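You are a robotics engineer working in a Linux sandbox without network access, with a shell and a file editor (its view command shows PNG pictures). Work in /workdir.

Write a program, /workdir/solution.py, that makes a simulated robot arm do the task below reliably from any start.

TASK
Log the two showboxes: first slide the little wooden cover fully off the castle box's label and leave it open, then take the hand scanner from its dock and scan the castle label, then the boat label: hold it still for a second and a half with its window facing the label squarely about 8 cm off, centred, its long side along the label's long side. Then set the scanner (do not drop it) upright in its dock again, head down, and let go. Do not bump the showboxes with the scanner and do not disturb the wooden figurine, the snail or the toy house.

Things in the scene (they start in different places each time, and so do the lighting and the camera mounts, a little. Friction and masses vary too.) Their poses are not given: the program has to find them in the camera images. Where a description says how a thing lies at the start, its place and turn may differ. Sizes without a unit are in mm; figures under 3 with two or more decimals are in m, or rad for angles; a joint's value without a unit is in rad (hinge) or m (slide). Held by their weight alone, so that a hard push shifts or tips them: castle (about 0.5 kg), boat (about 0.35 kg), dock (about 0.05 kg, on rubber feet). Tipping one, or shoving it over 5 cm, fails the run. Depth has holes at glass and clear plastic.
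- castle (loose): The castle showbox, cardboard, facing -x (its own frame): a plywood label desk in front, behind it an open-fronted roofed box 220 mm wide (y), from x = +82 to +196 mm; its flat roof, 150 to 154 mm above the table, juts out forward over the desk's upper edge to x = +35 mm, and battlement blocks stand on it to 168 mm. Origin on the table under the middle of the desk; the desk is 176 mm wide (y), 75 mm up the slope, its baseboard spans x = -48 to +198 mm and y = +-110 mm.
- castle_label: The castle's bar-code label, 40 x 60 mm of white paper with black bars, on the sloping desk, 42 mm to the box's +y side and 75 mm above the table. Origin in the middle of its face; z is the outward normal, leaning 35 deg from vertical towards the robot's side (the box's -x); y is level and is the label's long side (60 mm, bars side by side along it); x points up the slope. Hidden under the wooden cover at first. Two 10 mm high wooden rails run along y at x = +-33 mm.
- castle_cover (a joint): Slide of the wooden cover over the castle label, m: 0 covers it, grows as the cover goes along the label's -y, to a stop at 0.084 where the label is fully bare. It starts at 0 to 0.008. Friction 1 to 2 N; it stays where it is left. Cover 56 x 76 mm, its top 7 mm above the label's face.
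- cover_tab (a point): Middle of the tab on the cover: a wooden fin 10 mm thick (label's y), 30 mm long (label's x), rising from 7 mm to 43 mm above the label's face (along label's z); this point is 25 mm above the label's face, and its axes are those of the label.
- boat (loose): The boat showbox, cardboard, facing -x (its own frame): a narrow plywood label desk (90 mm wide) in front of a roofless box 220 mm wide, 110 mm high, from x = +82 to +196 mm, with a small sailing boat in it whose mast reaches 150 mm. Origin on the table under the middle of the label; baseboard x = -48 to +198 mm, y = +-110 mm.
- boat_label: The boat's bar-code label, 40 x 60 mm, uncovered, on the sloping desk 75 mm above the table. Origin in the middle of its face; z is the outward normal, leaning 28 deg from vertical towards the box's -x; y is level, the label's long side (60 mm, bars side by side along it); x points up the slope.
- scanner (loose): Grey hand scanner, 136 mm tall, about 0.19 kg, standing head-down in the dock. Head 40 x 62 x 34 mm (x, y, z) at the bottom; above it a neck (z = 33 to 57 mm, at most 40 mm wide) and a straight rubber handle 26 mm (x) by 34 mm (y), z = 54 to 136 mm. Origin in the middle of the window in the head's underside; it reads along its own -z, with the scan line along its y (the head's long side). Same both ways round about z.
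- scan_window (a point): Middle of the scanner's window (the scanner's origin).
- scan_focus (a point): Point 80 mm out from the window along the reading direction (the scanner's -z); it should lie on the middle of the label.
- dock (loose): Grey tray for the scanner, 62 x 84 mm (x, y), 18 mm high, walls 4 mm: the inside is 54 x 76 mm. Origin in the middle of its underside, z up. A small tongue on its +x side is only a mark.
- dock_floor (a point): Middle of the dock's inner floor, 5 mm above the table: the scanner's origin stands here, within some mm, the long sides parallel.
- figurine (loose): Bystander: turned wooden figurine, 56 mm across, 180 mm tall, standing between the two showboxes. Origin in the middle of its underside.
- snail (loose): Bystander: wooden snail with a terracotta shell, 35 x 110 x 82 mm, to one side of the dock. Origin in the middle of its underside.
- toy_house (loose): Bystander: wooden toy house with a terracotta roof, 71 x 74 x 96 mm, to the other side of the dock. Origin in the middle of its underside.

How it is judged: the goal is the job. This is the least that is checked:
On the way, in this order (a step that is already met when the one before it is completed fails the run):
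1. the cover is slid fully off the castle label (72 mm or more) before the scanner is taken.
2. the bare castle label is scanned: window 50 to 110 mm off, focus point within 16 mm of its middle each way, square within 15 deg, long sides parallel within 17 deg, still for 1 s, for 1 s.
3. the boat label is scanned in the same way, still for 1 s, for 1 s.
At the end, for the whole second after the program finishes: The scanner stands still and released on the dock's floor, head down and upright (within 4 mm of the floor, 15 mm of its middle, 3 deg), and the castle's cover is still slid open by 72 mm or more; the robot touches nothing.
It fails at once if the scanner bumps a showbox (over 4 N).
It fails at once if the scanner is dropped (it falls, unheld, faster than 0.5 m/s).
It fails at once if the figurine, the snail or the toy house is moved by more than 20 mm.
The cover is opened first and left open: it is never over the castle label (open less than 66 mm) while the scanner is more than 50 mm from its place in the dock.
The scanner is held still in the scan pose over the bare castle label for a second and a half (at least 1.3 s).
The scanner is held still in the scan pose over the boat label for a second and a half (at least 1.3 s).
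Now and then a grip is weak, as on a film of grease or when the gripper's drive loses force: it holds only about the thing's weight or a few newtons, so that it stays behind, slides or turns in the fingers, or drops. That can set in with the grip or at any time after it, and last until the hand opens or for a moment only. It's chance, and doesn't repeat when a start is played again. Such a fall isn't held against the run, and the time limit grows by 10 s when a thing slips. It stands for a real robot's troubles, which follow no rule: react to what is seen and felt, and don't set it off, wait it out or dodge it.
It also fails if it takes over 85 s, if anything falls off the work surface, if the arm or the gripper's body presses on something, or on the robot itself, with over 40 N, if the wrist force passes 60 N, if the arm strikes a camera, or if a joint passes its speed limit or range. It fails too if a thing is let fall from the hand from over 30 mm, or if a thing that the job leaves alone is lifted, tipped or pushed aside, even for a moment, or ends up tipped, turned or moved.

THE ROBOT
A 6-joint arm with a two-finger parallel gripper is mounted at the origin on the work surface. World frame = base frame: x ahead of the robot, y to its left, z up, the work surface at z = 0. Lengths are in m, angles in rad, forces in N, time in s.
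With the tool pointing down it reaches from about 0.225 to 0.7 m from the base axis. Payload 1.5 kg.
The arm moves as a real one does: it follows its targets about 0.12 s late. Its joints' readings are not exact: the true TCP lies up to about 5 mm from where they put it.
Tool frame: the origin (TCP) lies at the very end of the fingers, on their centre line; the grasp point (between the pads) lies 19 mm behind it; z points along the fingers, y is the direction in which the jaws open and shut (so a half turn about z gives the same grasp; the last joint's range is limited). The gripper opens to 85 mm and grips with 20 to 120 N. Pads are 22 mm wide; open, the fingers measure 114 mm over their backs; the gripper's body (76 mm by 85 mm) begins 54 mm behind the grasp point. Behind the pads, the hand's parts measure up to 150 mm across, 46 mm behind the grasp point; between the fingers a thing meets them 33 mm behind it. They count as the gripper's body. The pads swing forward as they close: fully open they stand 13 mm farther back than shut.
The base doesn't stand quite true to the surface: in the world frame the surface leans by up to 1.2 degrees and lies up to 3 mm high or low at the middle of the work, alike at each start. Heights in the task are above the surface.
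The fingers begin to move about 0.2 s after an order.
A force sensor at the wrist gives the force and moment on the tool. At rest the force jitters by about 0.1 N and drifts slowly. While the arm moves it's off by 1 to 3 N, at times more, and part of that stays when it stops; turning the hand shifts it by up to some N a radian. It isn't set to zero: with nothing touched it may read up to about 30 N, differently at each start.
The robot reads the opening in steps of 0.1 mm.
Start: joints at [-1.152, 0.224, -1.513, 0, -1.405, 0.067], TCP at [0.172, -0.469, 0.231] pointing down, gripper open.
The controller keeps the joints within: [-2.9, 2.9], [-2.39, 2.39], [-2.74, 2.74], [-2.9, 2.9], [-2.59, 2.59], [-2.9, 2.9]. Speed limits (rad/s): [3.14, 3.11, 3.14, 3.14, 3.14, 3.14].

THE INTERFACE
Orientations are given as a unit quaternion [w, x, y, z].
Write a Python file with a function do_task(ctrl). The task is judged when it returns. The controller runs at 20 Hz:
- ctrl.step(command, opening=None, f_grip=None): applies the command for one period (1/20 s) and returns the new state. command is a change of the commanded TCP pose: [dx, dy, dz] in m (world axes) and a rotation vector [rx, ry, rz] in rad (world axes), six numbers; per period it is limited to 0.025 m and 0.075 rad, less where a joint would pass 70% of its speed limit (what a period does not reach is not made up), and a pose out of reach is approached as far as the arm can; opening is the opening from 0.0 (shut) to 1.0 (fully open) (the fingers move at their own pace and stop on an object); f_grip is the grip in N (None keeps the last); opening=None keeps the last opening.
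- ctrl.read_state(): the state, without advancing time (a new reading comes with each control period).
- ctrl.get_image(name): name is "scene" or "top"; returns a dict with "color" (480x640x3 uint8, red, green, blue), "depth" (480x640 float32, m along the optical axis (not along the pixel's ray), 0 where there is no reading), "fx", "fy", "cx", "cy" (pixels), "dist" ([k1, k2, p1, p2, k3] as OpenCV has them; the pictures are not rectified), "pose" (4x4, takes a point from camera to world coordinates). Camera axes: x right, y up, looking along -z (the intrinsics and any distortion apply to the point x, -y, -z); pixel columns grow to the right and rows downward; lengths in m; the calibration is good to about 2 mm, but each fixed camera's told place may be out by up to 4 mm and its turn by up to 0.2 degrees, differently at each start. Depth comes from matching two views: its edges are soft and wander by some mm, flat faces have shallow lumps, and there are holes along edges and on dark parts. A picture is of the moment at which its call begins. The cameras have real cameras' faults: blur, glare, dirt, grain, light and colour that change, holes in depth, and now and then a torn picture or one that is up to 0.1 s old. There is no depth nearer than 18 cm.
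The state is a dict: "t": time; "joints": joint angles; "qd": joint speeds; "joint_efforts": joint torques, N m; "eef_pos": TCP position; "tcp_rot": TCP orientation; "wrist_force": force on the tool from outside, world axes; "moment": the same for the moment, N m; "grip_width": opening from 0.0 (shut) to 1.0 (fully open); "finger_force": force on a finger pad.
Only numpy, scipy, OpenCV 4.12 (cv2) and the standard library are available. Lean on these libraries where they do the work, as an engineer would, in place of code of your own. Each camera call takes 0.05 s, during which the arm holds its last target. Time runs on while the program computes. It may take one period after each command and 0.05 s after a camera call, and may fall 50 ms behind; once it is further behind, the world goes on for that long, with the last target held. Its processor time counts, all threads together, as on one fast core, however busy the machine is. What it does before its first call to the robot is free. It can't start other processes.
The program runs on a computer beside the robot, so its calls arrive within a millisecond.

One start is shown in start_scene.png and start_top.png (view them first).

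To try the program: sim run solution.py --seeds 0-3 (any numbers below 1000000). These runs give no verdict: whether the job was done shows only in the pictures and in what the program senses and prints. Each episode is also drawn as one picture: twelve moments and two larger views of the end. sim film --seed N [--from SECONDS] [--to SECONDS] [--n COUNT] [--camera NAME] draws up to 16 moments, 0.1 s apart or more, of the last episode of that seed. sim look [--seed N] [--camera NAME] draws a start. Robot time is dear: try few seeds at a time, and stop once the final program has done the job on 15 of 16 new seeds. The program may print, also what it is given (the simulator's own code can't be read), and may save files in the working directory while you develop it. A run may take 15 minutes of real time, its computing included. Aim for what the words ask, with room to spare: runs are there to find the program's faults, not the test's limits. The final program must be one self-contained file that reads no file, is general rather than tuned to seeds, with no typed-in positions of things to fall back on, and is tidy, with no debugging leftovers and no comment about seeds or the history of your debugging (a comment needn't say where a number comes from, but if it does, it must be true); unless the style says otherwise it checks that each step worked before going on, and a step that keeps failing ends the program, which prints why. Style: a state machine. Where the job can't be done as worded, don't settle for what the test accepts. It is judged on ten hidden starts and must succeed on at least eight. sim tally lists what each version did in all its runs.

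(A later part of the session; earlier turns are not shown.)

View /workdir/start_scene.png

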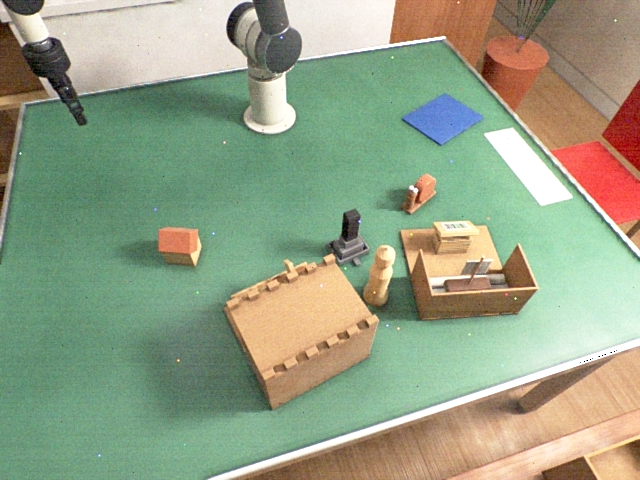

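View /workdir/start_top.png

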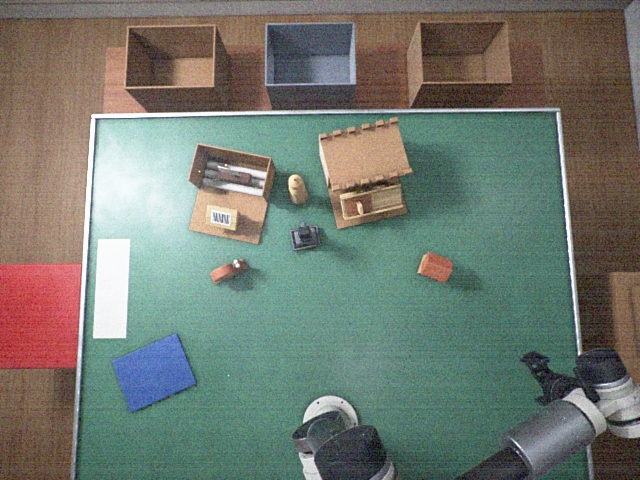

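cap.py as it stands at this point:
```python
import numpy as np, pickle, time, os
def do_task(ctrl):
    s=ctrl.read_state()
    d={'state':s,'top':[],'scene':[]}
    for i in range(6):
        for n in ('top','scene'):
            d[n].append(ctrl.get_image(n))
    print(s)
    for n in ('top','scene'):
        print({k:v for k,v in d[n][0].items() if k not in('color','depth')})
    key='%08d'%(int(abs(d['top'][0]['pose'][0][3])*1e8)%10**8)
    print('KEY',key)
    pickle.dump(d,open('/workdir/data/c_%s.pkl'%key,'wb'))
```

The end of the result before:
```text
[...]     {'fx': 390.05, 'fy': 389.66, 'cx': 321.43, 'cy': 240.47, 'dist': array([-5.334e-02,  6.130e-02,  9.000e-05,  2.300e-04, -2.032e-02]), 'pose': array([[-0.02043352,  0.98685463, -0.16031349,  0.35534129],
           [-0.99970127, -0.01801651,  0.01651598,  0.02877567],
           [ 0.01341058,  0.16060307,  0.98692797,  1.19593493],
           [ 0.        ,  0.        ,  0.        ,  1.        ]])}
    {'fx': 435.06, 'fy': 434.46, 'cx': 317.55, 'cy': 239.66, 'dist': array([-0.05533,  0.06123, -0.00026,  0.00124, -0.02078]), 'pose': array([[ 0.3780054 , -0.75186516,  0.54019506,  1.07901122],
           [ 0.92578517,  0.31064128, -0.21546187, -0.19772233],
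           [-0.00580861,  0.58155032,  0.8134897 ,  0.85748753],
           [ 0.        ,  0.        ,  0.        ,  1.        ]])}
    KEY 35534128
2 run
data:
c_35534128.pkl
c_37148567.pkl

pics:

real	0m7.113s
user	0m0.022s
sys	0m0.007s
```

```bash
cd /workdir; mv data/c_37148567.pkl data/s0.pkl; mv data/c_35534128.pkl data/s1.pkl; sed -i '/print(s)/d; /for n in (.top.,.scene.):$/{n;/print/s/print.*/pass/}' cap.py; sim run cap.py --seeds 2-15 > out.txt; python3 - <<'E'
import re,os
t=open('out.txt').read()
for s,k in re.findall(r'seed (\d+):.*?KEY (\d+)',t,re.S): os.rename(f'data/c_{k}.pkl',f'data/s{s}.pkl')
import pickle,numpy as np,cv2
for n in('top','scene'):
    ims=[np.median([f['color'] for f in pickle.load(open(f'data/s{s}.pkl','rb'))[n]],0).astype(np.uint8)[:,:,::-1] for s in range(16)]
    if n=='top': ims=[i[60:400,90:550] for i in ims]
    else: ims=[i[100:440,110:570] for i in ims]
    cv2.imwrite(f'm_{n}.png',np.vstack([np.hstack(ims[r*4:r*4+4]) for r in range(4)]))
E
ls data pics; python3 -c "import matplotlib"
```

View /workdir/m_top.png

View /workdir/m_scene.png

```text
data:
s0.pkl
s1.pkl
s10.pkl
s11.pkl
s12.pkl
s13.pkl
s14.pkl
s15.pkl
s2.pkl
s3.pkl
s4.pkl
s5.pkl
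s6.pkl
s7.pkl
s8.pkl
s9.pkl

pics:
Traceback (most recent call last):
  File "<string>", line 1, in <module>
    import matplotlib
ModuleNotFoundError: No module named 'matplotlib'
```

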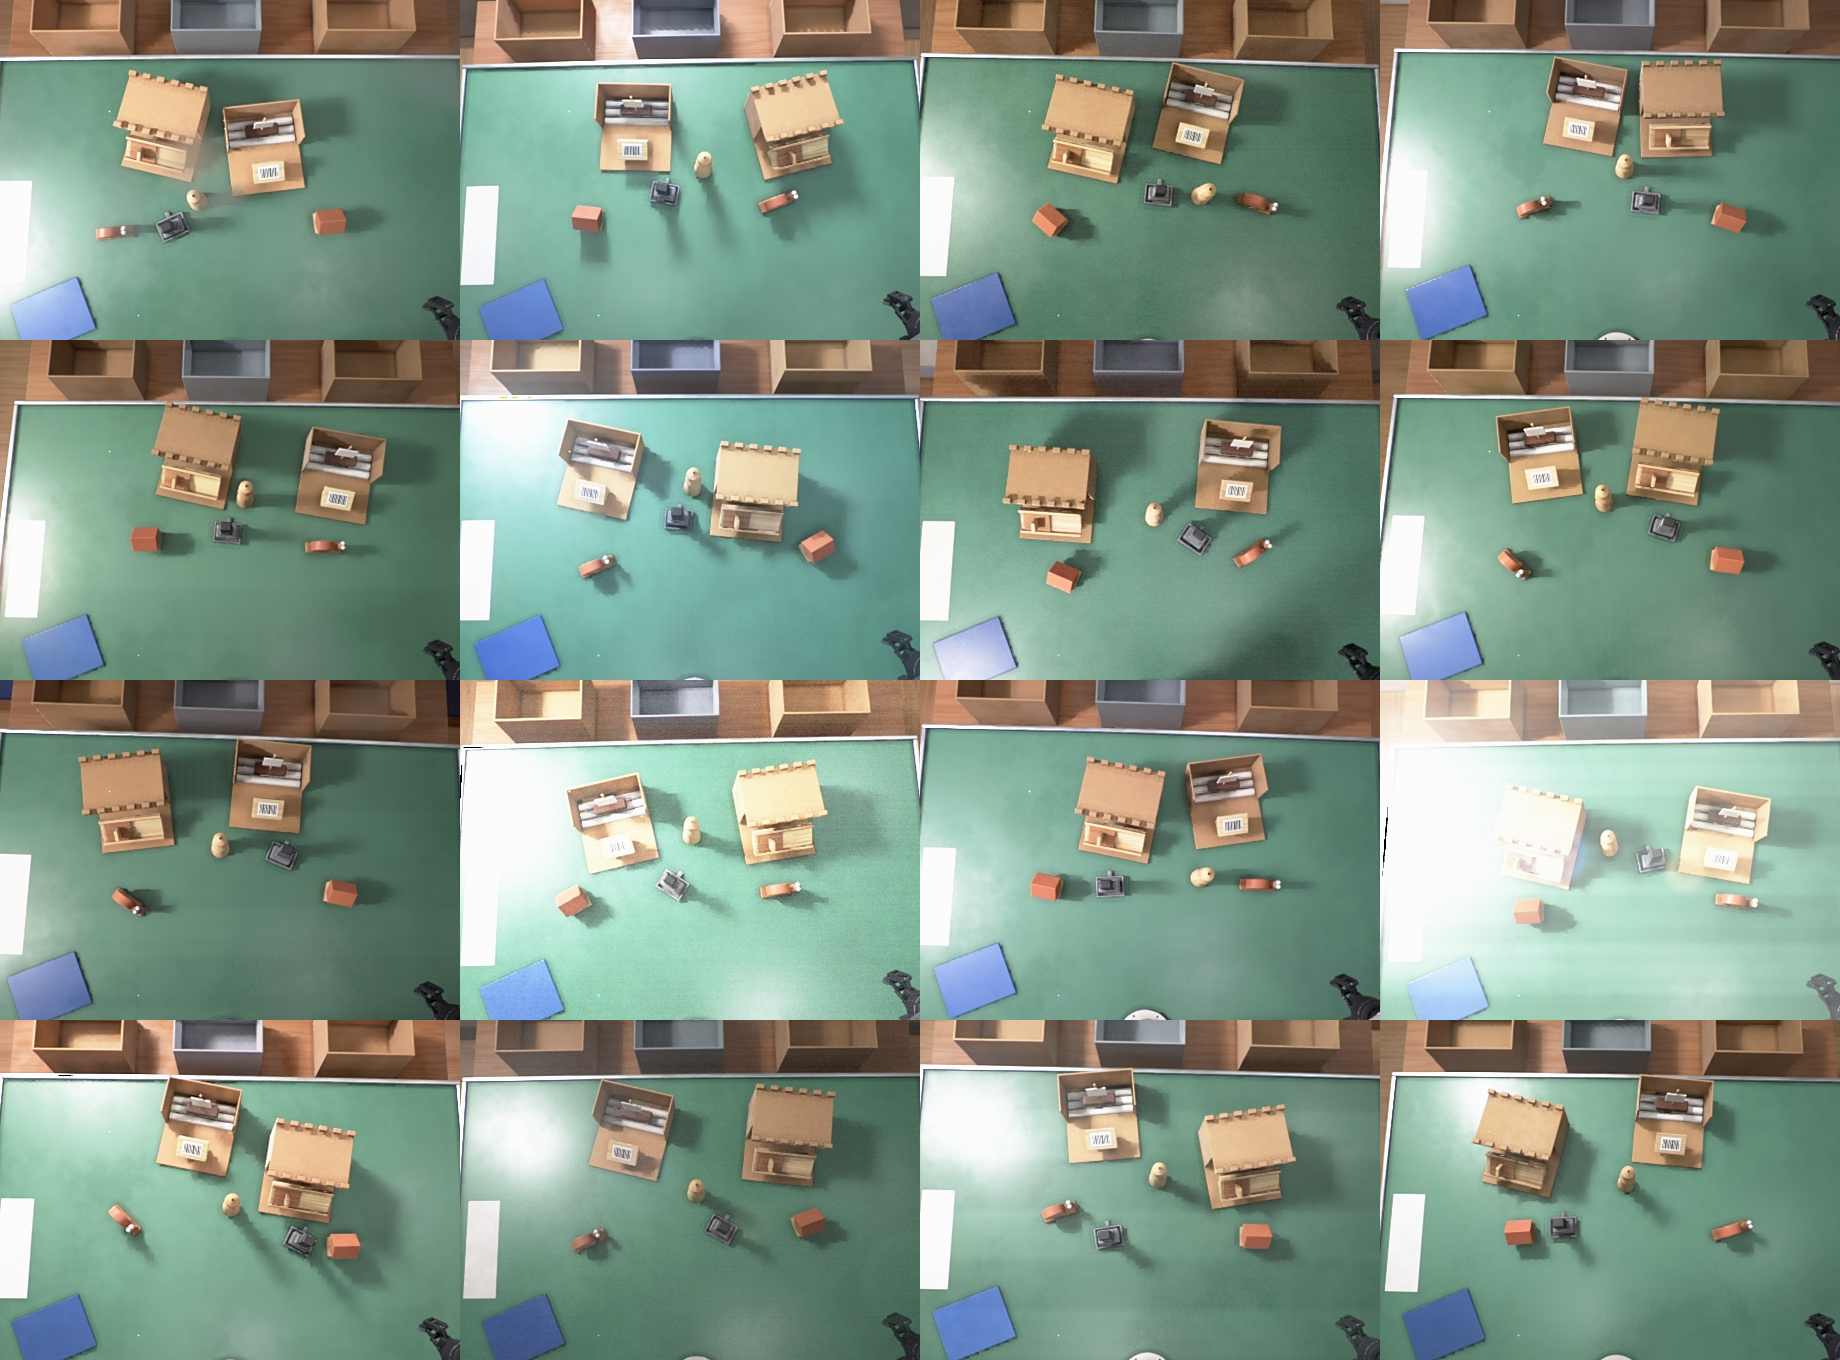

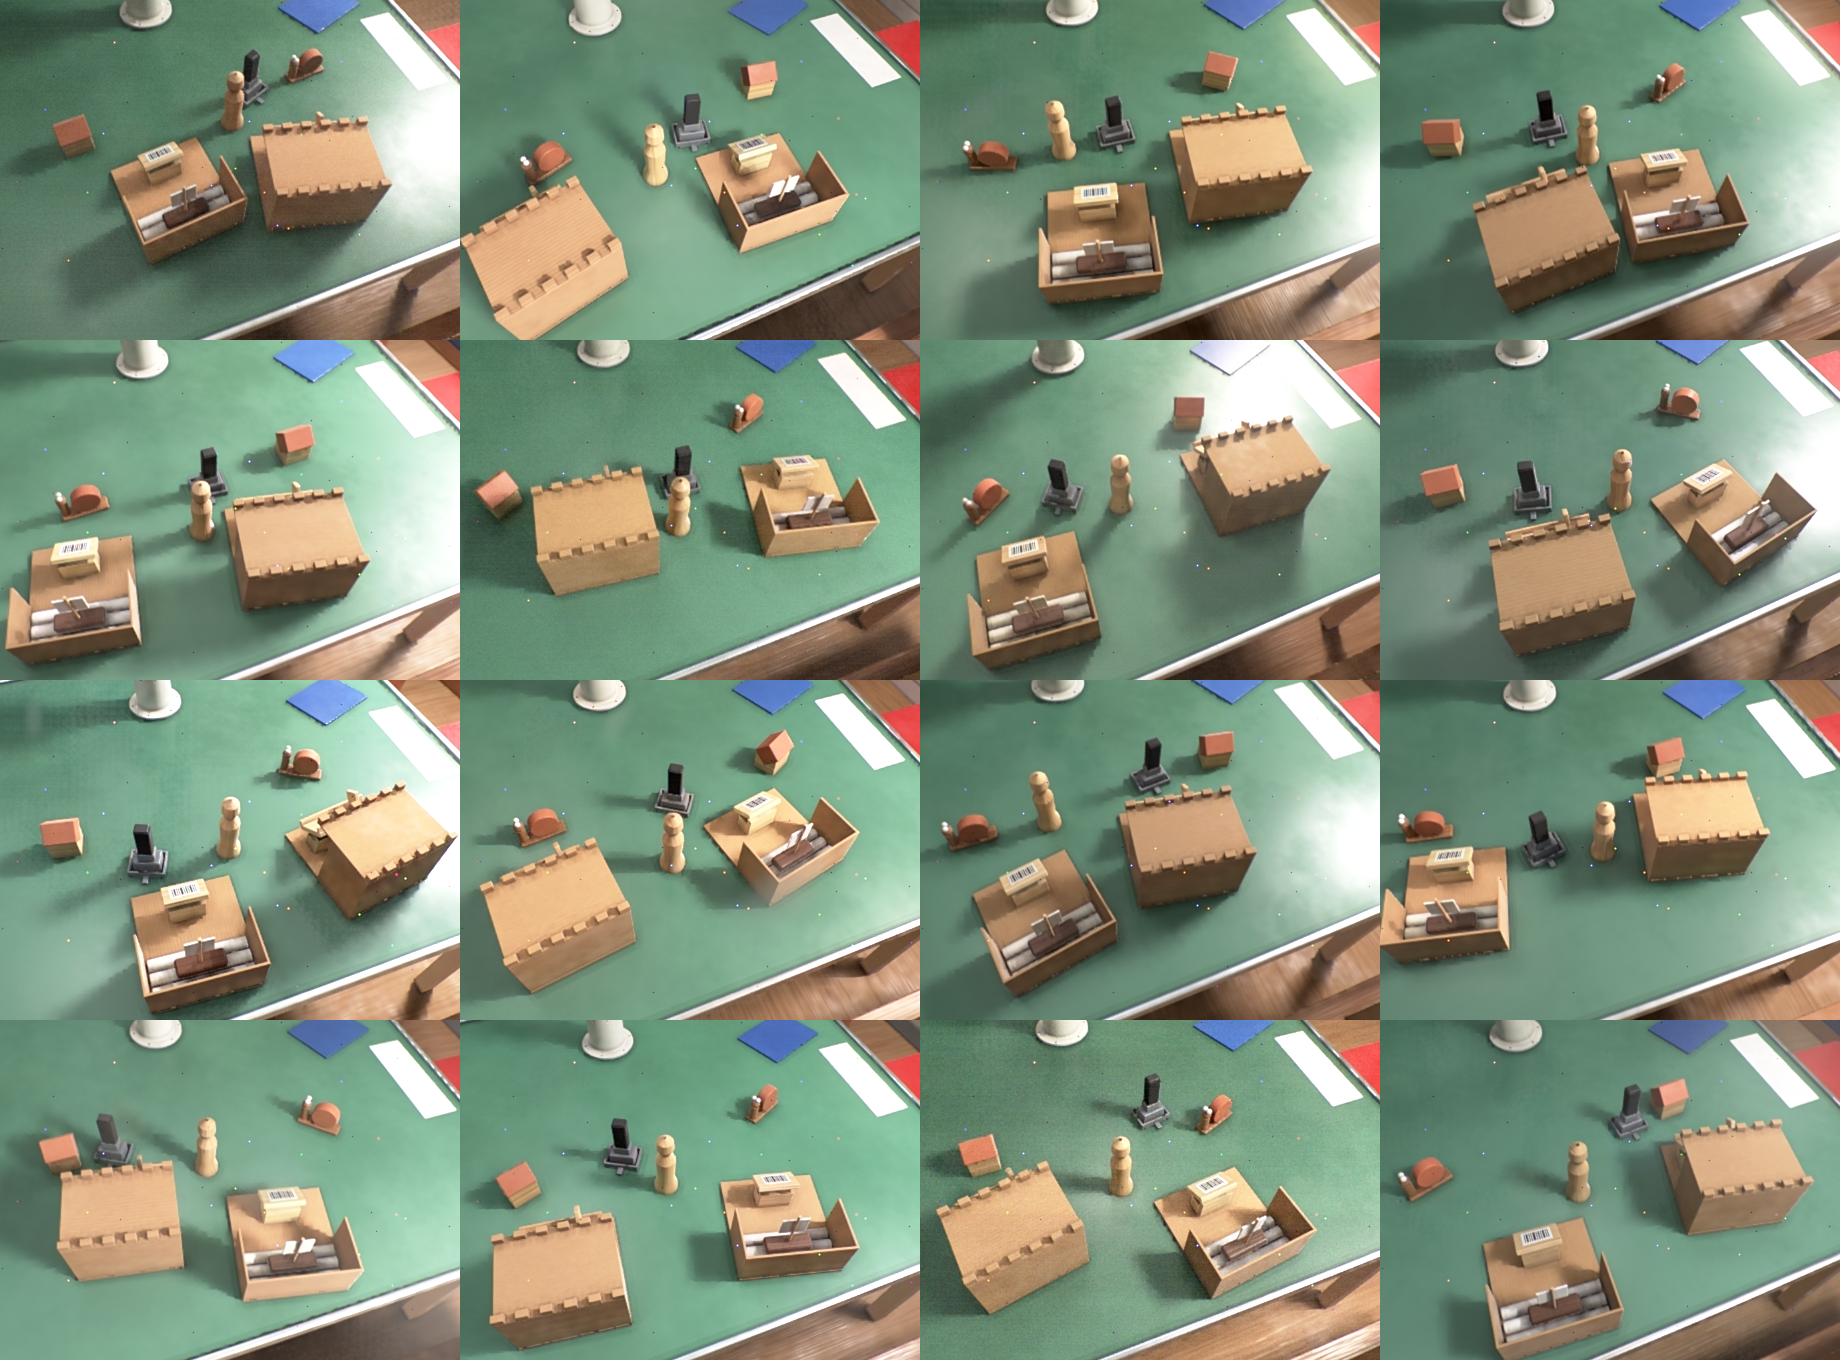

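```bash
cd /workdir; cat > dev.py <<'E'
import pickle,numpy as np,cv2,warnings
warnings.simplefilter('ignore')
def load(s): return pickle.load(open(f'data/s{s}.pkl','rb'))
def cloud(frames):
    f=frames[0]
    D=np.array([g['depth'] for g in frames]); D[D==0]=np.nan
    d=np.nanmedian(D,0)
    u,v=np.meshgrid(np.arange(640.),np.arange(480.))
    K=np.array([[f['fx'],0,f['cx']],[0,f['fy'],f['cy']],[0,0,1]])
    n=cv2.undistortPoints(np.stack([u,v],-1).reshape(-1,1,2),K,f['dist']).reshape(480,640,2)
    p=np.stack([n[...,0]*d,-n[...,1]*d,-d],-1)
    return p@f['pose'][:3,:3].T+f['pose'][:3,3], np.median([g['color'] for g in frames],0).astype(np.uint8)
def plane(P):
    q=P.reshape(-1,3); q=q[np.isfinite(q[:,0])]
    q=q[(q[:,0]>.1)&(q[:,0]<.8)&(abs(q[:,1])<.5)&(abs(q[:,2])<.03)]
    for t in(.01,.005,.004,.003):
        A=np.c_[q[:,:2],np.ones(len(q))];c=np.linalg.lstsq(A,q[:,2],rcond=None)[0]; r=q[:,2]-A@c; q=q[abs(r)<t]
    return c,r.std()
def cm(z,lo,hi):
    im=cv2.applyColorMap(np.clip(np.nan_to_num((z-lo)/(hi-lo))*255,0,255).astype(np.uint8),cv2.COLORMAP_TURBO); im[np.isnan(z)]=0; return im
E
python3 - <<'E'
from dev import *
for s in range(16):
    d=load(s); o=[]
    for n in('top','scene'):
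        P,C=cloud(d[n]); c,r=plane(P); o.append((np.degrees(c[:2]).round(2),round(1000*(c@[.45,0,1]),1),round(r*1000,2)))
    print(s,o)
rows=[]
for s in (0,11):
    d=load(s)
    P,C=cloud(d['top']); P1,_=cloud(d['top'][:1])
    sl=np.s_[110:320,170:480]
    rows.append(np.hstack([cv2.resize(x[sl],None,fx=3,fy=3,interpolation=cv2.INTER_NEAREST) for x in (cm(P1[...,2],-.01,.19),cm(P[...,2],-.01,.19))]))
cv2.imwrite('a.png',np.vstack(rows))
d=load(0);P,C=cloud(d['scene']);Pt,Ct=cloud(d['top']);c,_=plane(Pt);c2,_=plane(P)
cv2.imwrite('b.png',np.vstack([cv2.resize(cm(P[...,2],-.01,.19)[120:400,120:547],(1280,840),interpolation=0),np.hstack([cm(Pt[...,2]-Pt[...,:2]@c[:2]-c[2],-.008,.008),cm(P[...,2]-P[...,:2]@c2[:2]-c2[2],-.008,.008)])]))
E
```

View /workdir/a.png

View /workdir/b.png

```text
0 [(array([ 0.54, -0.79]), np.float64(1.2), np.float64(1.32)), (array([ 0.35, -0.7 ]), np.float64(3.4), np.float64(1.27))]
1 [(array([ 0.44, -0.7 ]), np.float64(-5.4), np.float64(1.38)), (array([ 0.56, -0.81]), np.float64(-1.7), np.float64(1.24))]
2 [(array([ 0.66, -0.86]), np.float64(3.7), np.float64(1.39)), (array([ 0.5, -0.7]), np.float64(-5.0), np.float64(1.28))]
3 [(array([ 0.57, -0.98]), np.float64(-0.1), np.float64(1.38)), (array([ 0.67, -0.93]), np.float64(-2.1), np.float64(1.29))]
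4 [(array([ 0.56, -0.75]), np.float64(-4.8), np.float64(1.4)), (array([ 0.36, -0.9 ]), np.float64(1.2), np.float64(1.26))]
5 [(array([ 0.52, -0.81]), np.float64(-1.8), np.float64(1.37)), (array([ 0.47, -0.98]), np.float64(2.1), np.float64(1.26))]
6 [(array([ 0.58, -0.91]), np.float64(-0.8), np.float64(1.39)), (array([ 0.66, -0.75]), np.float64(0.0), np.float64(1.27))]
7 [(array([ 0.73, -0.89]), np.float64(-4.1), np.float64(1.37)), (array([ 0.45, -0.85]), np.float64(1.1), np.float64(1.22))]
8 [(array([ 0.53, -0.91]), np.float64(-0.6), np.float64(1.36)), (array([ 0.67, -0.98]), np.float64(-2.2), np.float64(1.26))]
9 [(array([ 0.59, -0.87]), np.float64(-4.5), np.float64(1.41)), (array([ 0.63, -0.67]), np.float64(-3.9), np.float64(1.3))]
10 [(array([ 0.52, -0.7 ]), np.float64(-3.1), np.float64(1.4)), (array([ 0.7 , -0.74]), np.float64(-1.1), np.float64(1.27))]
11 [(array([ 0.45, -0.91]), np.float64(-2.0), np.float64(1.39)), (array([ 0.45, -0.86]), np.float64(1.4), np.float64(1.24))]
12 [(array([ 0.61, -0.77]), np.float64(-1.3), np.float64(1.37)), (array([ 0.73, -0.97]), np.float64(-4.5), np.float64(1.27))]
13 [(array([ 0.82, -0.76]), np.float64(0.2), np.float64(1.39)), (array([ 0.63, -0.81]), np.float64(-3.9), np.float64(1.31))]
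14 [(array([ 0.55, -0.92]), np.float64(-5.5), np.float64(1.39)), (array([ 0.62, -0.7 ]), np.float64(-2.4), np.float64(1.27))]
15 [(array([ 0.47, -0.75]), np.float64(-0.6), np.float64(1.39)), (array([ 0.65, -0.67]), np.float64(-0.4), np.float64(1.24))]
```

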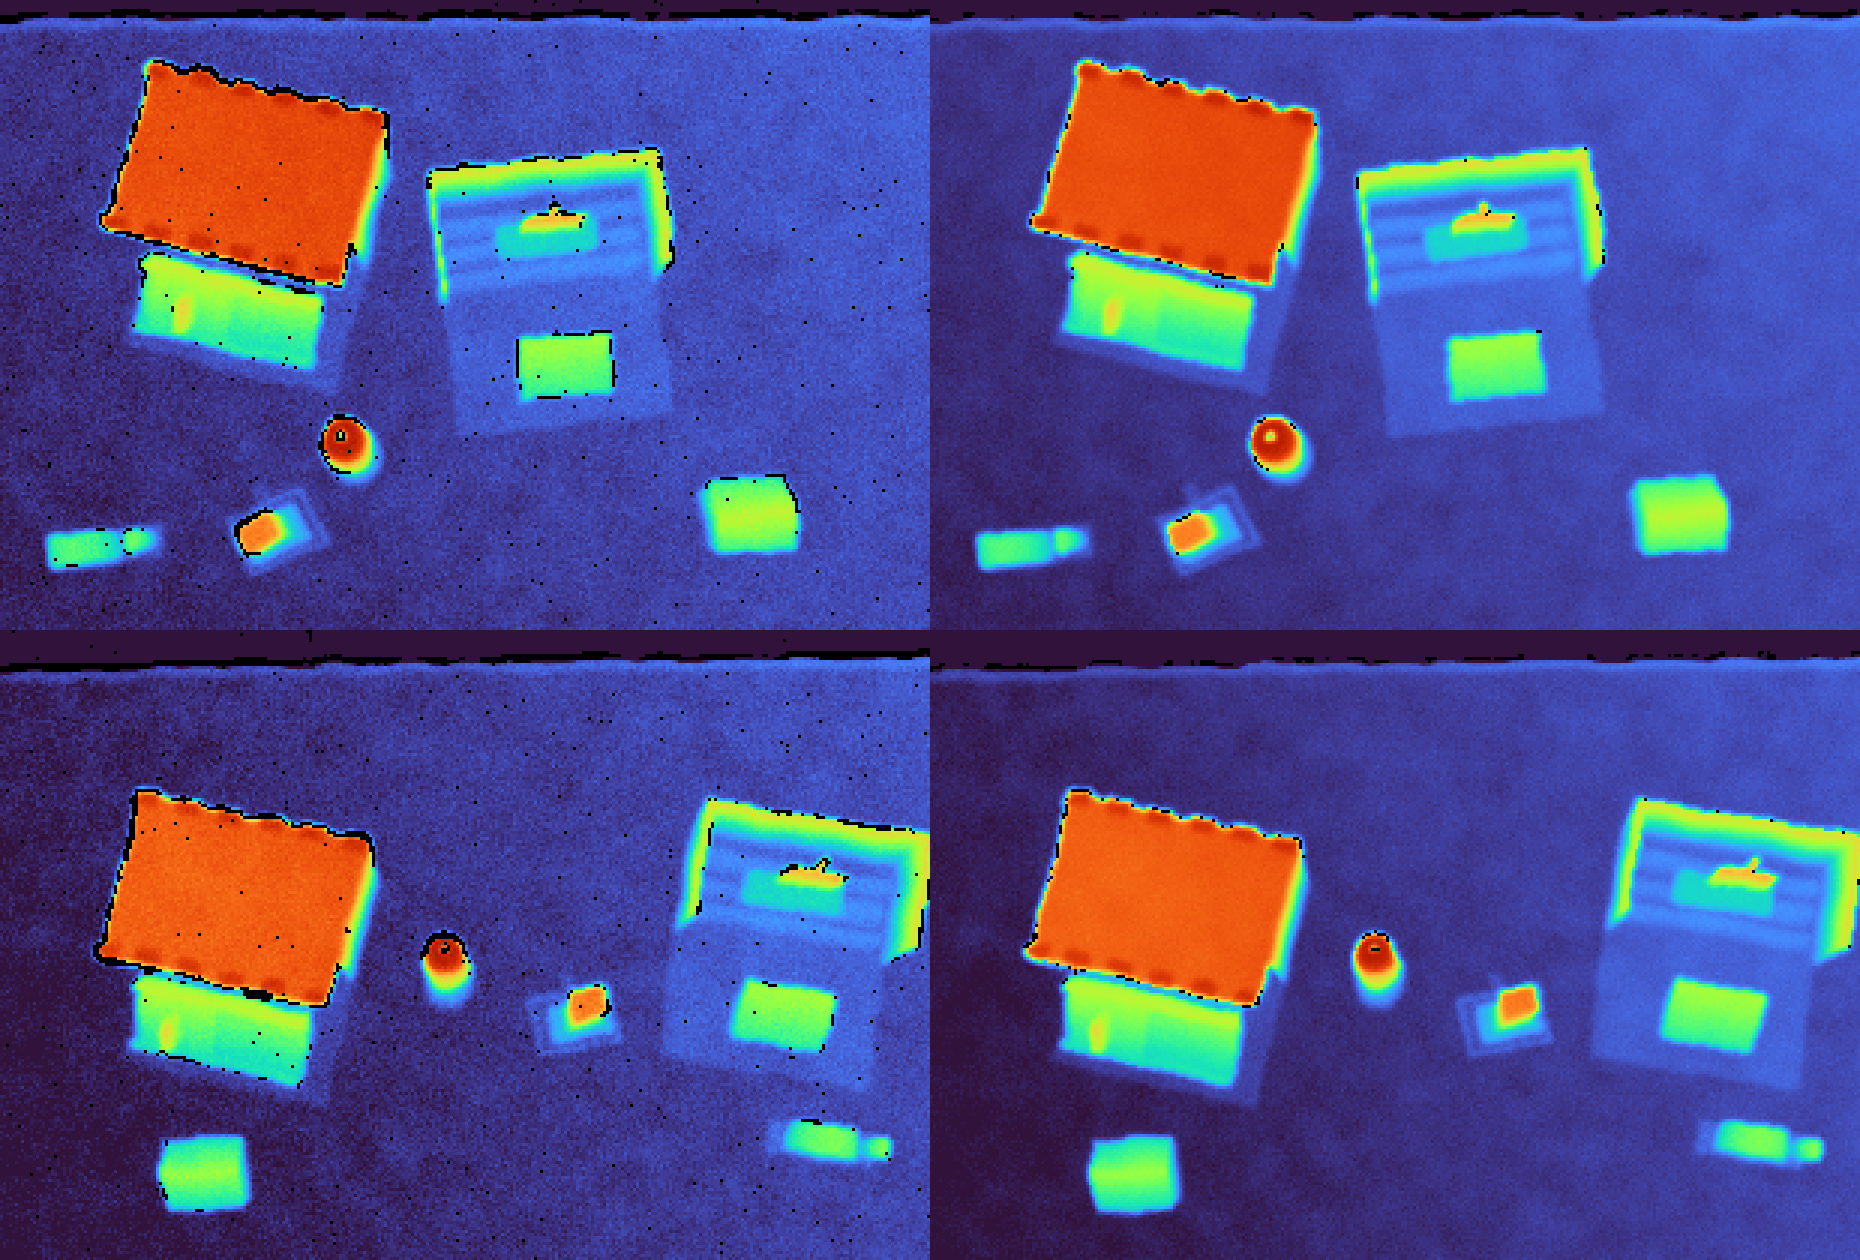

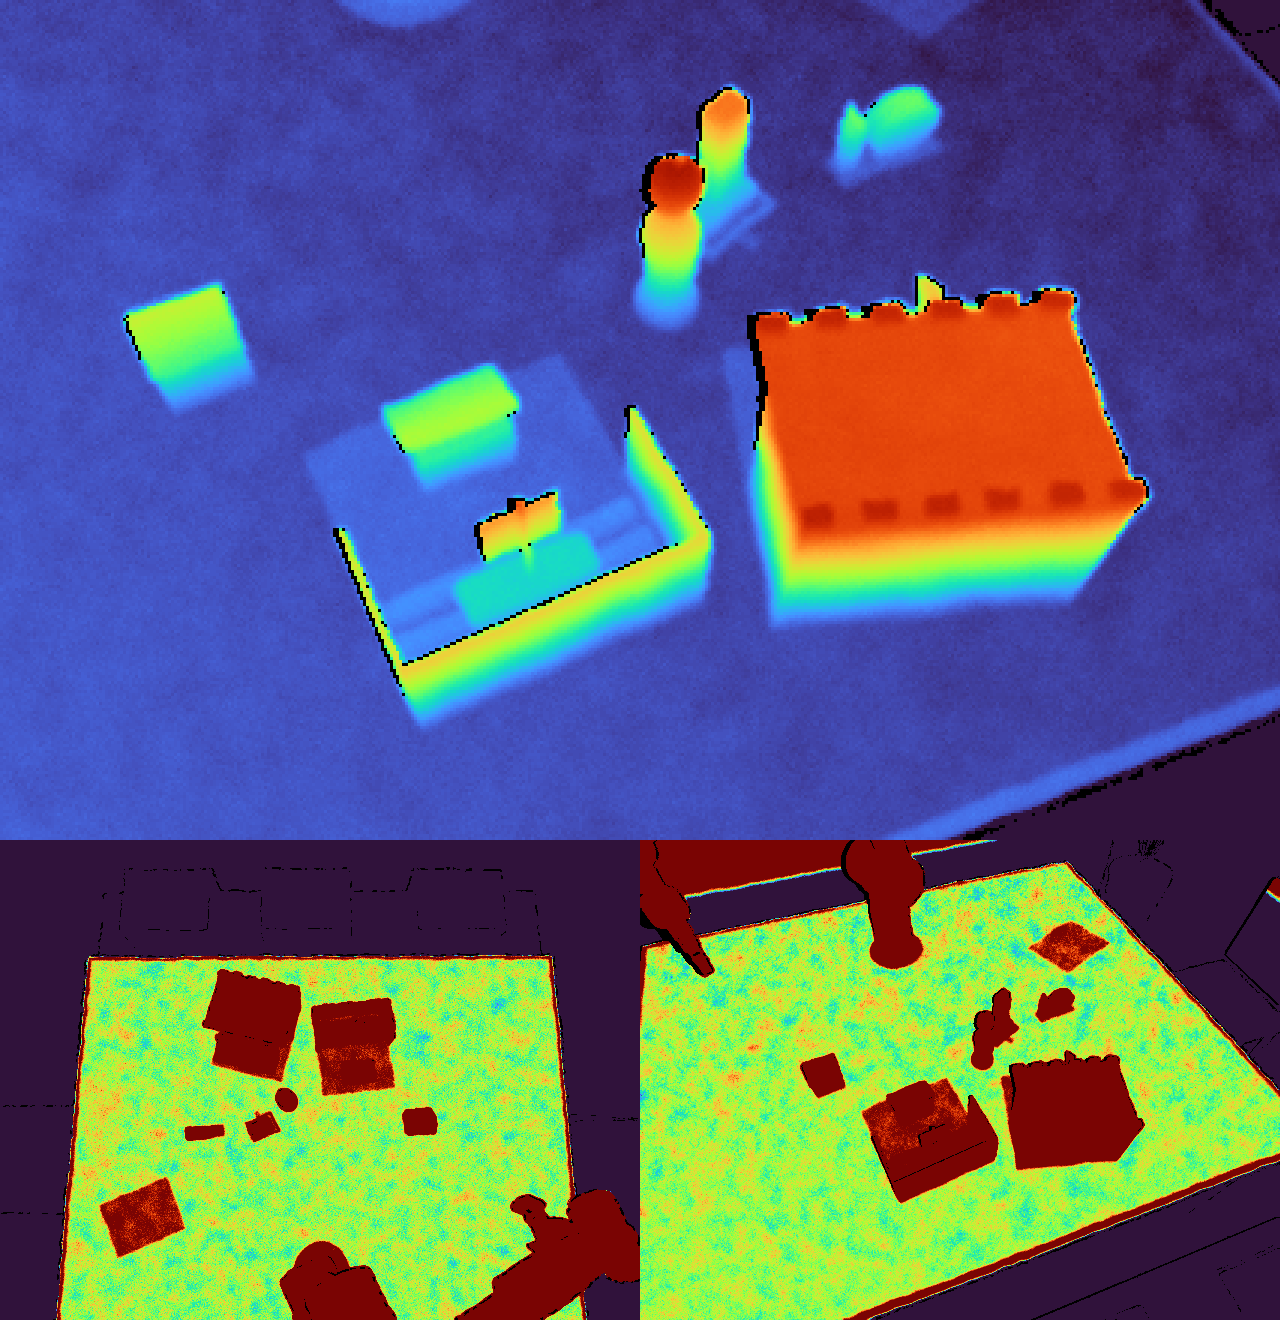

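```bash
cd /workdir; python3 - <<'E'
from dev import *
o=[]
for s,n,x,y in((2,'top',205,160),(2,'top',305,160),(2,'scene',260,170),(6,'scene',170,215),(8,'scene',380,190),(13,'top',325,185)):
    C=np.mean([f['color'] for f in load(s)[n]],0).astype(np.uint8)[:,:,::-1]
    o.append(cv2.resize(C[y:y+120,x:x+120],None,fx=5,fy=5,interpolation=cv2.INTER_CUBIC))
cv2.imwrite('a.png',np.vstack([np.hstack(o[:3]),np.hstack(o[3:])]))
E
cat > cal.py <<'E'
import numpy as np, pickle
from scipy.spatial.transform import Rotation as R
def do_task(ctrl):
    s=ctrl.read_state(); log=[]; shots=[]
    cur=[s['eef_pos'].copy(),R.from_quat(s['tcp_rot'],scalar_first=True)]
    def go(p,r,op):
        p=np.array(p);dp=p-cur[0];dr=(r*cur[1].inv()).as_rotvec()
        n=int(max(np.linalg.norm(dp)/.01,np.linalg.norm(dr)/.035,10))
        u=np.linspace(0,1,n+1);u=np.diff(3*u*u-2*u**3)
        for k in u: log.append(ctrl.step(np.r_[dp*k,dr*k],op))
        for k in range(14): log.append(ctrl.step(np.zeros(6),op))
        cur[:]=p,r; s=log[-1]
        print(round(s['t'],1),(s['eef_pos']-p).round(4),(R.from_quat(s['tcp_rot'],scalar_first=True)*r.inv()).as_rotvec().round(4),s['joints'].round(2),s['wrist_force'].round(1),s['moment'].round(3),round(s['grip_width'],3),s['finger_force'])
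        shots.append({'state':s,**{n:[ctrl.get_image(n) for i in range(3)] for n in('top','scene')}})
    D=R.from_euler('x',np.pi)
    def rot(yaw,tilt=0,roll=0): return R.from_euler('x',roll,degrees=True)*R.from_euler('y',-tilt,degrees=True)*R.from_euler('z',yaw,degrees=True)*D
    go([.3,-.35,.3],rot(-45),0)
    go([.42,0,.26],rot(0),0)
    go([.42,0,.26],rot(90),0)
    go([.42,0,.26],rot(90,35),.31)
    go([.42,0,.26],rot(0,35),.31)
    go([.42,0,.26],rot(0,35),.65)
    go([.42,0,.26],rot(0,35),1)
    go([.42,0,.26],rot(0,35),0)
    go([.42,.2,.26],rot(0,35),0)
    go([.42,-.2,.26],rot(0,35),0)
    go([.5,0,.28],rot(0,20,40),0)
    go([.5,0,.28],rot(-90,20,-40),0)
    go([.42,0,.26],rot(0),.65)
    pickle.dump((log,shots),open('/workdir/data/cal.pkl','wb'))
E
sim run cal.py --seeds 1; ls pics
```

View /workdir/a.png

```text
seed 1: stopped at 31.05 s: the program stopped with an error, or used up its computing time (31.05 s)
  peaks (forces smoothed over 0.04 s; joint_speed as a share of its limit): {'wrist_N': 1.24, 'joint_speed': 0.68}
  printed:
    Traceback (most recent call last):
      File "/workdir/cal.py", line 30, in do_task
        pickle.dump((log,shots),open('/workdir/data/cal.pkl','wb'))
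        ~~~~~~~~~~~^^^^^^^^^^^^^^^^^^^^^^^^^^^^^^^^^^^^^^^^^^^^^^^^
    OSError: [Errno 27] File too large
    1.6 [-0.0001 -0.0004  0.0006] [-0.0009 -0.001  -0.0006] [-0.79  0.1  -1.49  0.   -1.55 -0.  ] [ 1.3 -7.5 -3.8] [ 0.013  0.015 -0.038] 0.0 0.0
    4.5 [-0.     -0.0001  0.0006] [ 0.0002 -0.001   0.0003] [ 0.08 -0.01 -1.7   0.   -1.45  0.08] [ 1.3 -7.3 -3.6] [-0.015  0.049 -0.108] 0.0 0.0
    7.7 [ 0.0005 -0.0001  0.0006] [ 0.0002 -0.0014  0.0013] [ 0.08 -0.01 -1.7   0.   -1.45 -1.49] [ 0.7 -7.  -3.6] [-0.088  0.01  -0.053] 0.0 0.0
    9.5 [ 0.0002 -0.0002  0.0006] [0.0013 0.0003 0.0006] [ 0.13 -0.53 -2.25 -0.1  -0.82 -1.39] [ 0.6 -6.8 -3.9] [-0.064  0.413 -0.065] 0.31 0.0
    12.7 [ 0.0001 -0.0003  0.0006] [ 0.0001 -0.0013 -0.0001] [ 0.14 -0.53 -2.25 -0.11 -0.82  0.18] [ 1.2 -7.3 -3.2] [ 0.06   0.432 -0.123] 0.31 0.0
    14.2 [ 0.0001 -0.0003  0.0006] [ 0.     -0.0012 -0.    ] [ 0.14 -0.53 -2.25 -0.11 -0.82  0.18] [ 1.3 -7.2 -3.3] [ 0.062  0.433 -0.111] 0.649 0.0
    15.7 [ 0.0001 -0.0003  0.0006] [ 0.     -0.0013 -0.0001] [ 0.14 -0.53 -2.25 -0.11 -0.82  0.18] [ 1.3 -7.4 -3.3] [ 0.057  0.434 -0.118] 1.0 0.0
    17.2 [ 0.0001 -0.0003  0.0006] [-0.     -0.0012 -0.0001] [ 0.14 -0.53 -2.25 -0.11 -0.82  0.18] [ 1.3 -7.4 -3.3] [ 0.066  0.442 -0.12 ] 0.0 0.0
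    19.2 [ 0.     -0.0003  0.0005] [ 0.0002 -0.0014  0.0002] [ 0.77 -0.29 -2.13 -0.53 -0.91  1.02] [ 1.1 -7.5 -3.4] [ 0.059  0.439 -0.117] 0.0 0.0
    22.2 [ 0.     -0.0002  0.0006] [-0.0002 -0.0012  0.0001] [-0.6  -0.29 -2.03  0.42 -0.92 -0.77] [ 1.2 -7.2 -3.2] [ 0.056  0.439 -0.112] 0.0 0.0
    24.2 [ 0.     -0.0003  0.0002] [ 0.0002 -0.0003 -0.0009] [-0.4   0.07 -1.7   0.79 -1.35 -0.44] [ 1.4 -7.8 -3.4] [-0.404  0.287 -0.129] 0.0 0.0
    27.5 [-0.0005 -0.0006 -0.0004] [0.0241 0.0029 0.0525] [ 0.47  0.03 -1.88 -0.79 -1.25  2.14] [ 0.9 -7.6 -3.3] [0.481 0.242 0.028] 0.0 0.0
    30.8 [-0.0005 -0.0007 -0.0003] [0.0312 0.0366 0.0315] [ 0.05  0.02 -1.67  0.03 -1.49  0.02] [ 1.6 -7.  -3.6] [-0.041  0.019 -0.101] 0.649 0.0
seed 1 drawn, picture: /workdir/pics/film_17_1.png
1 run
film_17_1.png
```

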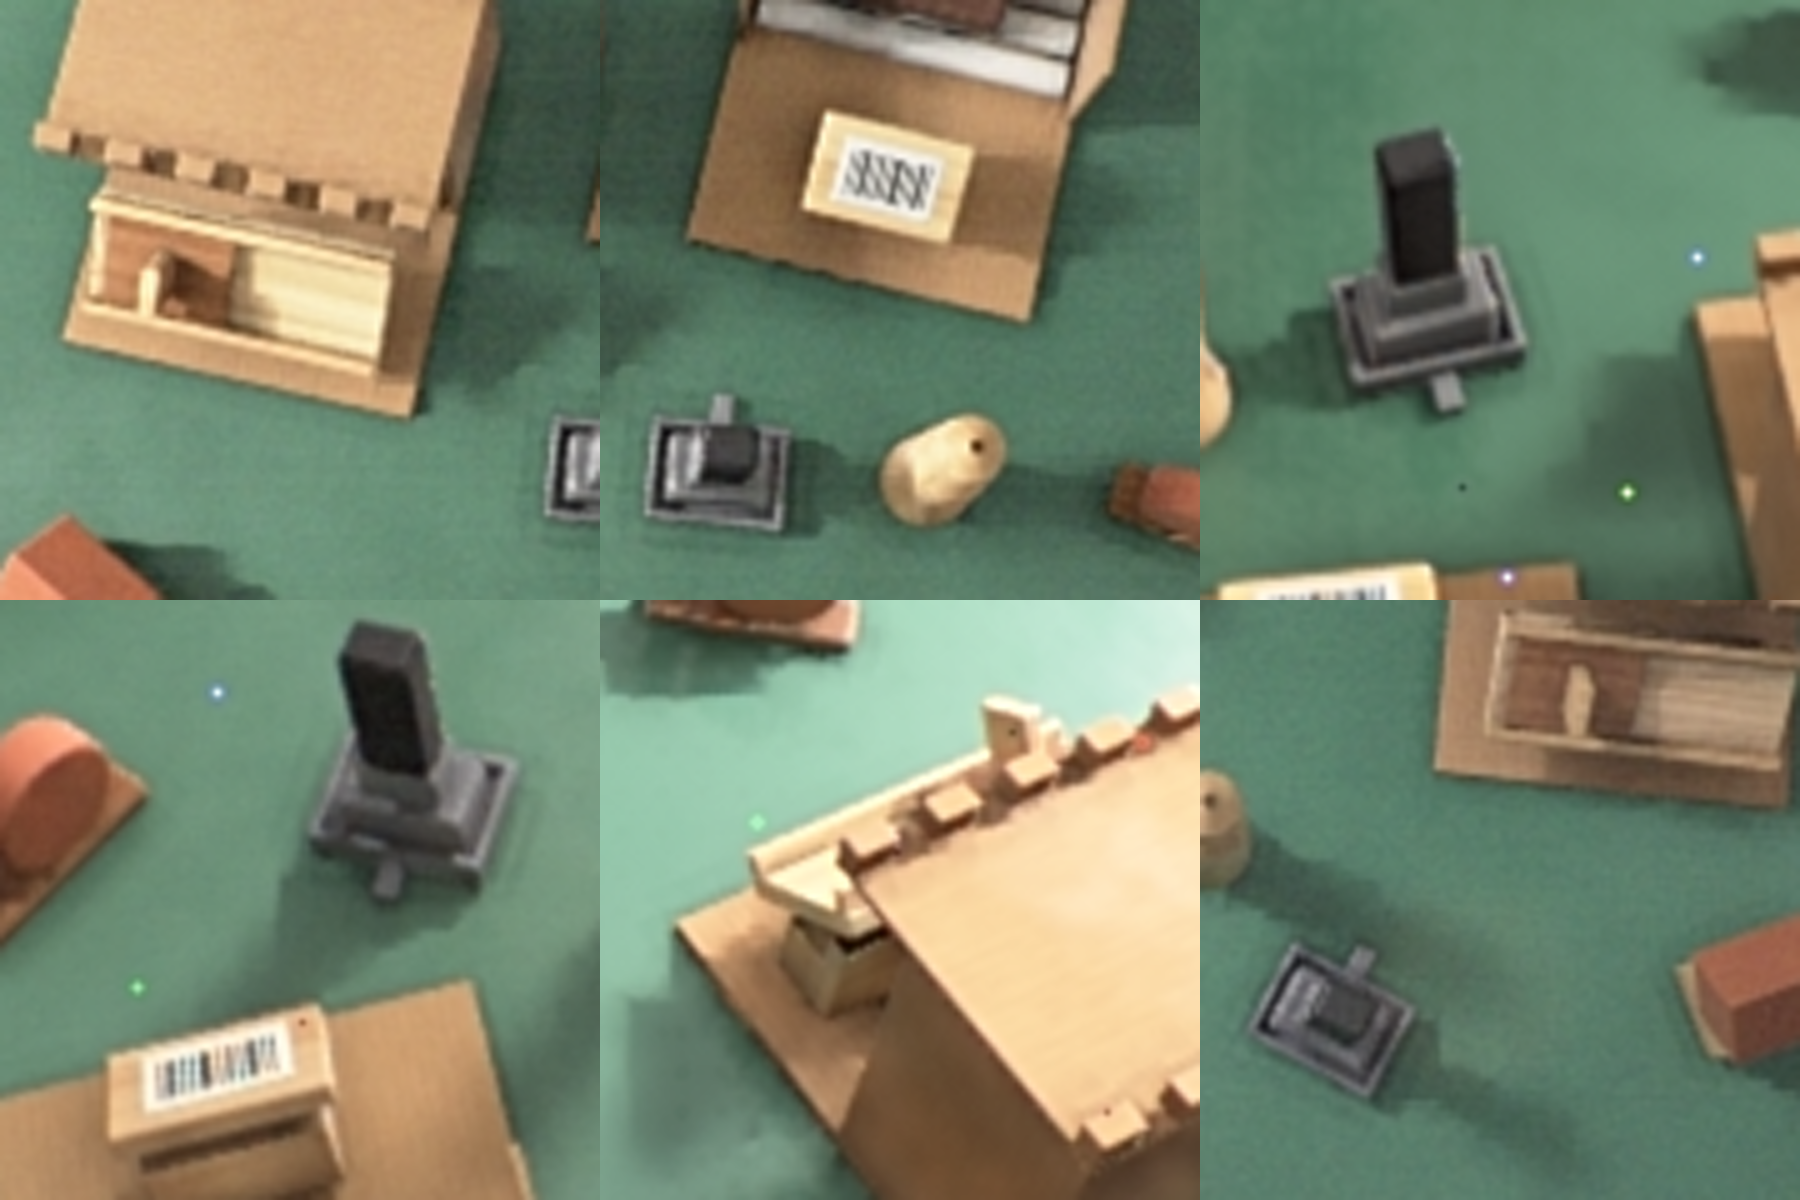

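```bash
cd /workdir; ls -la data/cal.pkl; python3 - <<'E'
import pickle,numpy as np
from scipy.spatial.transform import Rotation as R
from scipy.optimize import least_squares
u=pickle._Unpickler(open('data/cal.pkl','rb'))
try: u.load()
except Exception as e: print(repr(e))
objs=list(u.memo.values())
log=[o for o in objs if isinstance(o,dict) and 'joints' in o]
shots=[o for o in objs if isinstance(o,dict) and 'scene' in o]
print(len(log),len(shots))
pickle.dump((log,shots),open('data/cal2.pkl','wb'))
Q=np.array([s['joints'] for s in log]);P=np.array([s['eef_pos'] for s in log]);O=R.from_quat([s['tcp_rot'] for s in log],scalar_first=True)
import itertools
best=[]
for sg in itertools.product((1,-1),repeat=5):
    sg=(1,)+sg; r=R.identity(len(Q));Rs=[]
    for i,a in enumerate('zyyzyz'): r=r*R.from_euler(a,(sg[i]*Q[:,i])[:,None]); Rs.append(r)
    e=r.inv()*O; best.append(((e*e.mean().inv()).magnitude().max(),sg,e.mean().as_rotvec(),Rs))
b=min(best,key=lambda x:x[0]);print(b[:3]);Rs=b[3]
cols=[(0,2),(0,0),(0,1),(1,0),(1,2),(2,0),(2,2),(3,0),(3,1),(4,0),(4,2),(5,0),(5,1)]
A=np.stack([Rs[i].as_matrix()[:,:,k].ravel() for i,k in cols],1)
x=np.linalg.lstsq(A,P.ravel(),rcond=None)[0];print(list(zip(cols,x.round(4).tolist())),abs(A@x-P.ravel()).max())
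for s in log[24:80:2]: print(round(s['t'],2),s['eef_pos'].round(3),s['wrist_force'].round(2),s['moment'].round(3))
print([round(s['grip_width'],2) for s in log[:24]])
E
```

View /workdir/pics/film_17_1.png

```text
-rw-r--r-- 1 agent agent 67108864 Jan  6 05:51 data/cal.pkl
EOFError()
543 5
(np.float64(6.707400999439283e-16), (1, 1, -1, 1, -1, 1), array([2.33455466e-17, 0.00000000e+00, 3.14159265e+00]))
[((0, 2), 0.2616), ((0, 0), 0.0), ((0, 1), 0.0126), ((1, 0), -0.0), ((1, 2), 0.3573), ((2, 0), -0.0), ((2, 2), 0.4254), ((3, 0), 0.0), ((3, 1), -0.0459), ((4, 0), -0.0), ((4, 2), 0.3083), ((5, 0), 0.0), ((5, 1), 0.0)] 6.106226635438361e-16
1.25 [ 0.3  -0.35  0.3 ] [ 1.51 -7.76 -3.6 ] [ 0.01  0.02 -0.04]
1.35 [ 0.3  -0.35  0.3 ] [ 1.48 -7.8  -3.51] [ 0.013  0.025 -0.034]
1.45 [ 0.3  -0.35  0.3 ] [ 1.65 -7.66 -3.73] [ 0.003  0.013 -0.04 ]
1.55 [ 0.3  -0.35  0.3 ] [ 1.52 -7.63 -3.54] [ 0.021  0.018 -0.04 ]
1.95 [ 0.3   -0.35   0.301] [ 1.5  -7.74 -3.66] [ 0.016  0.029 -0.043]
2.05 [ 0.301 -0.35   0.301] [ 1.14 -7.82 -3.74] [-0.004  0.035 -0.043]
2.15 [ 0.303 -0.346  0.303] [ 1.68 -7.29 -3.48] [-0.032  0.02  -0.043]
2.25 [ 0.306 -0.334  0.301] [ 2.81 -7.64 -4.27] [-0.008  0.041 -0.046]
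2.35 [ 0.31  -0.319  0.298] [ 1.32 -7.5  -2.86] [-0.011  0.028 -0.045]
2.45 [ 0.317 -0.301  0.296] [ 1.12 -9.52 -3.05] [-0.013  0.031 -0.047]
2.55 [ 0.324 -0.279  0.294] [ 1.2 -7.3 -4.8] [-0.006  0.038 -0.057]
2.65 [ 0.332 -0.255  0.291] [ 2.11 -7.29 -2.34] [-0.006  0.04  -0.064]
2.75 [ 0.341 -0.228  0.288] [ 1.01 -8.27 -1.18] [-0.003  0.035 -0.068]
2.85 [ 0.351 -0.201  0.285] [ 2.23 -7.9  -3.69] [-0.001  0.04  -0.075]
2.95 [ 0.36  -0.173  0.282] [-0.65 -8.4  -3.26] [ 0.001  0.034 -0.085]
3.05 [ 0.37  -0.145  0.279] [ 1.03 -9.58 -5.13] [ 0.006  0.036 -0.09 ]
3.15 [ 0.379 -0.117  0.276] [ 2.02 -7.3  -2.62] [ 0.003  0.033 -0.096]
3.25 [ 0.388 -0.091  0.275] [ 2.12 -5.79 -4.67] [ 0.004  0.036 -0.094]
3.35 [ 0.395 -0.067  0.272] [-0.08 -8.39 -4.3 ] [ 0.009  0.045 -0.105]
3.45 [ 0.401 -0.046  0.267] [ 1.28 -6.86 -2.76] [ 0.012  0.046 -0.1  ]
3.55 [ 0.406 -0.028  0.265] [ 0.85 -6.63 -4.82] [ 0.01   0.031 -0.101]
3.65 [ 0.411 -0.014  0.263] [ 1.76 -6.78 -5.34] [ 0.019  0.045 -0.108]
3.75 [ 0.416 -0.005  0.262] [ 3.05 -6.57 -3.67] [ 0.021  0.043 -0.111]
3.85 [ 0.418 -0.001  0.261] [ 1.87 -6.64 -4.13] [ 0.01   0.039 -0.115]
3.95 [ 0.419 -0.     0.261] [ 1.25 -7.34 -4.06] [-0.012  0.045 -0.11 ]
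4.05 [ 0.419 -0.     0.261] [ 1.44 -7.05 -3.55] [-0.02   0.045 -0.109]
4.15 [ 0.42  -0.     0.261] [ 1.57 -7.3  -3.58] [-0.02   0.046 -0.108]
4.25 [ 0.42  -0.     0.261] [ 1.46 -7.37 -3.75] [-0.017  0.051 -0.101]
[1.0, 1.0, 1.0, 1.0, 0.93, 0.86, 0.78, 0.69, 0.6, 0.52, 0.42, 0.33, 0.24, 0.14, 0.05, 0.0, 0.0, 0.0, 0.0, 0.0, 0.0, 0.0, 0.0, 0.0]
```

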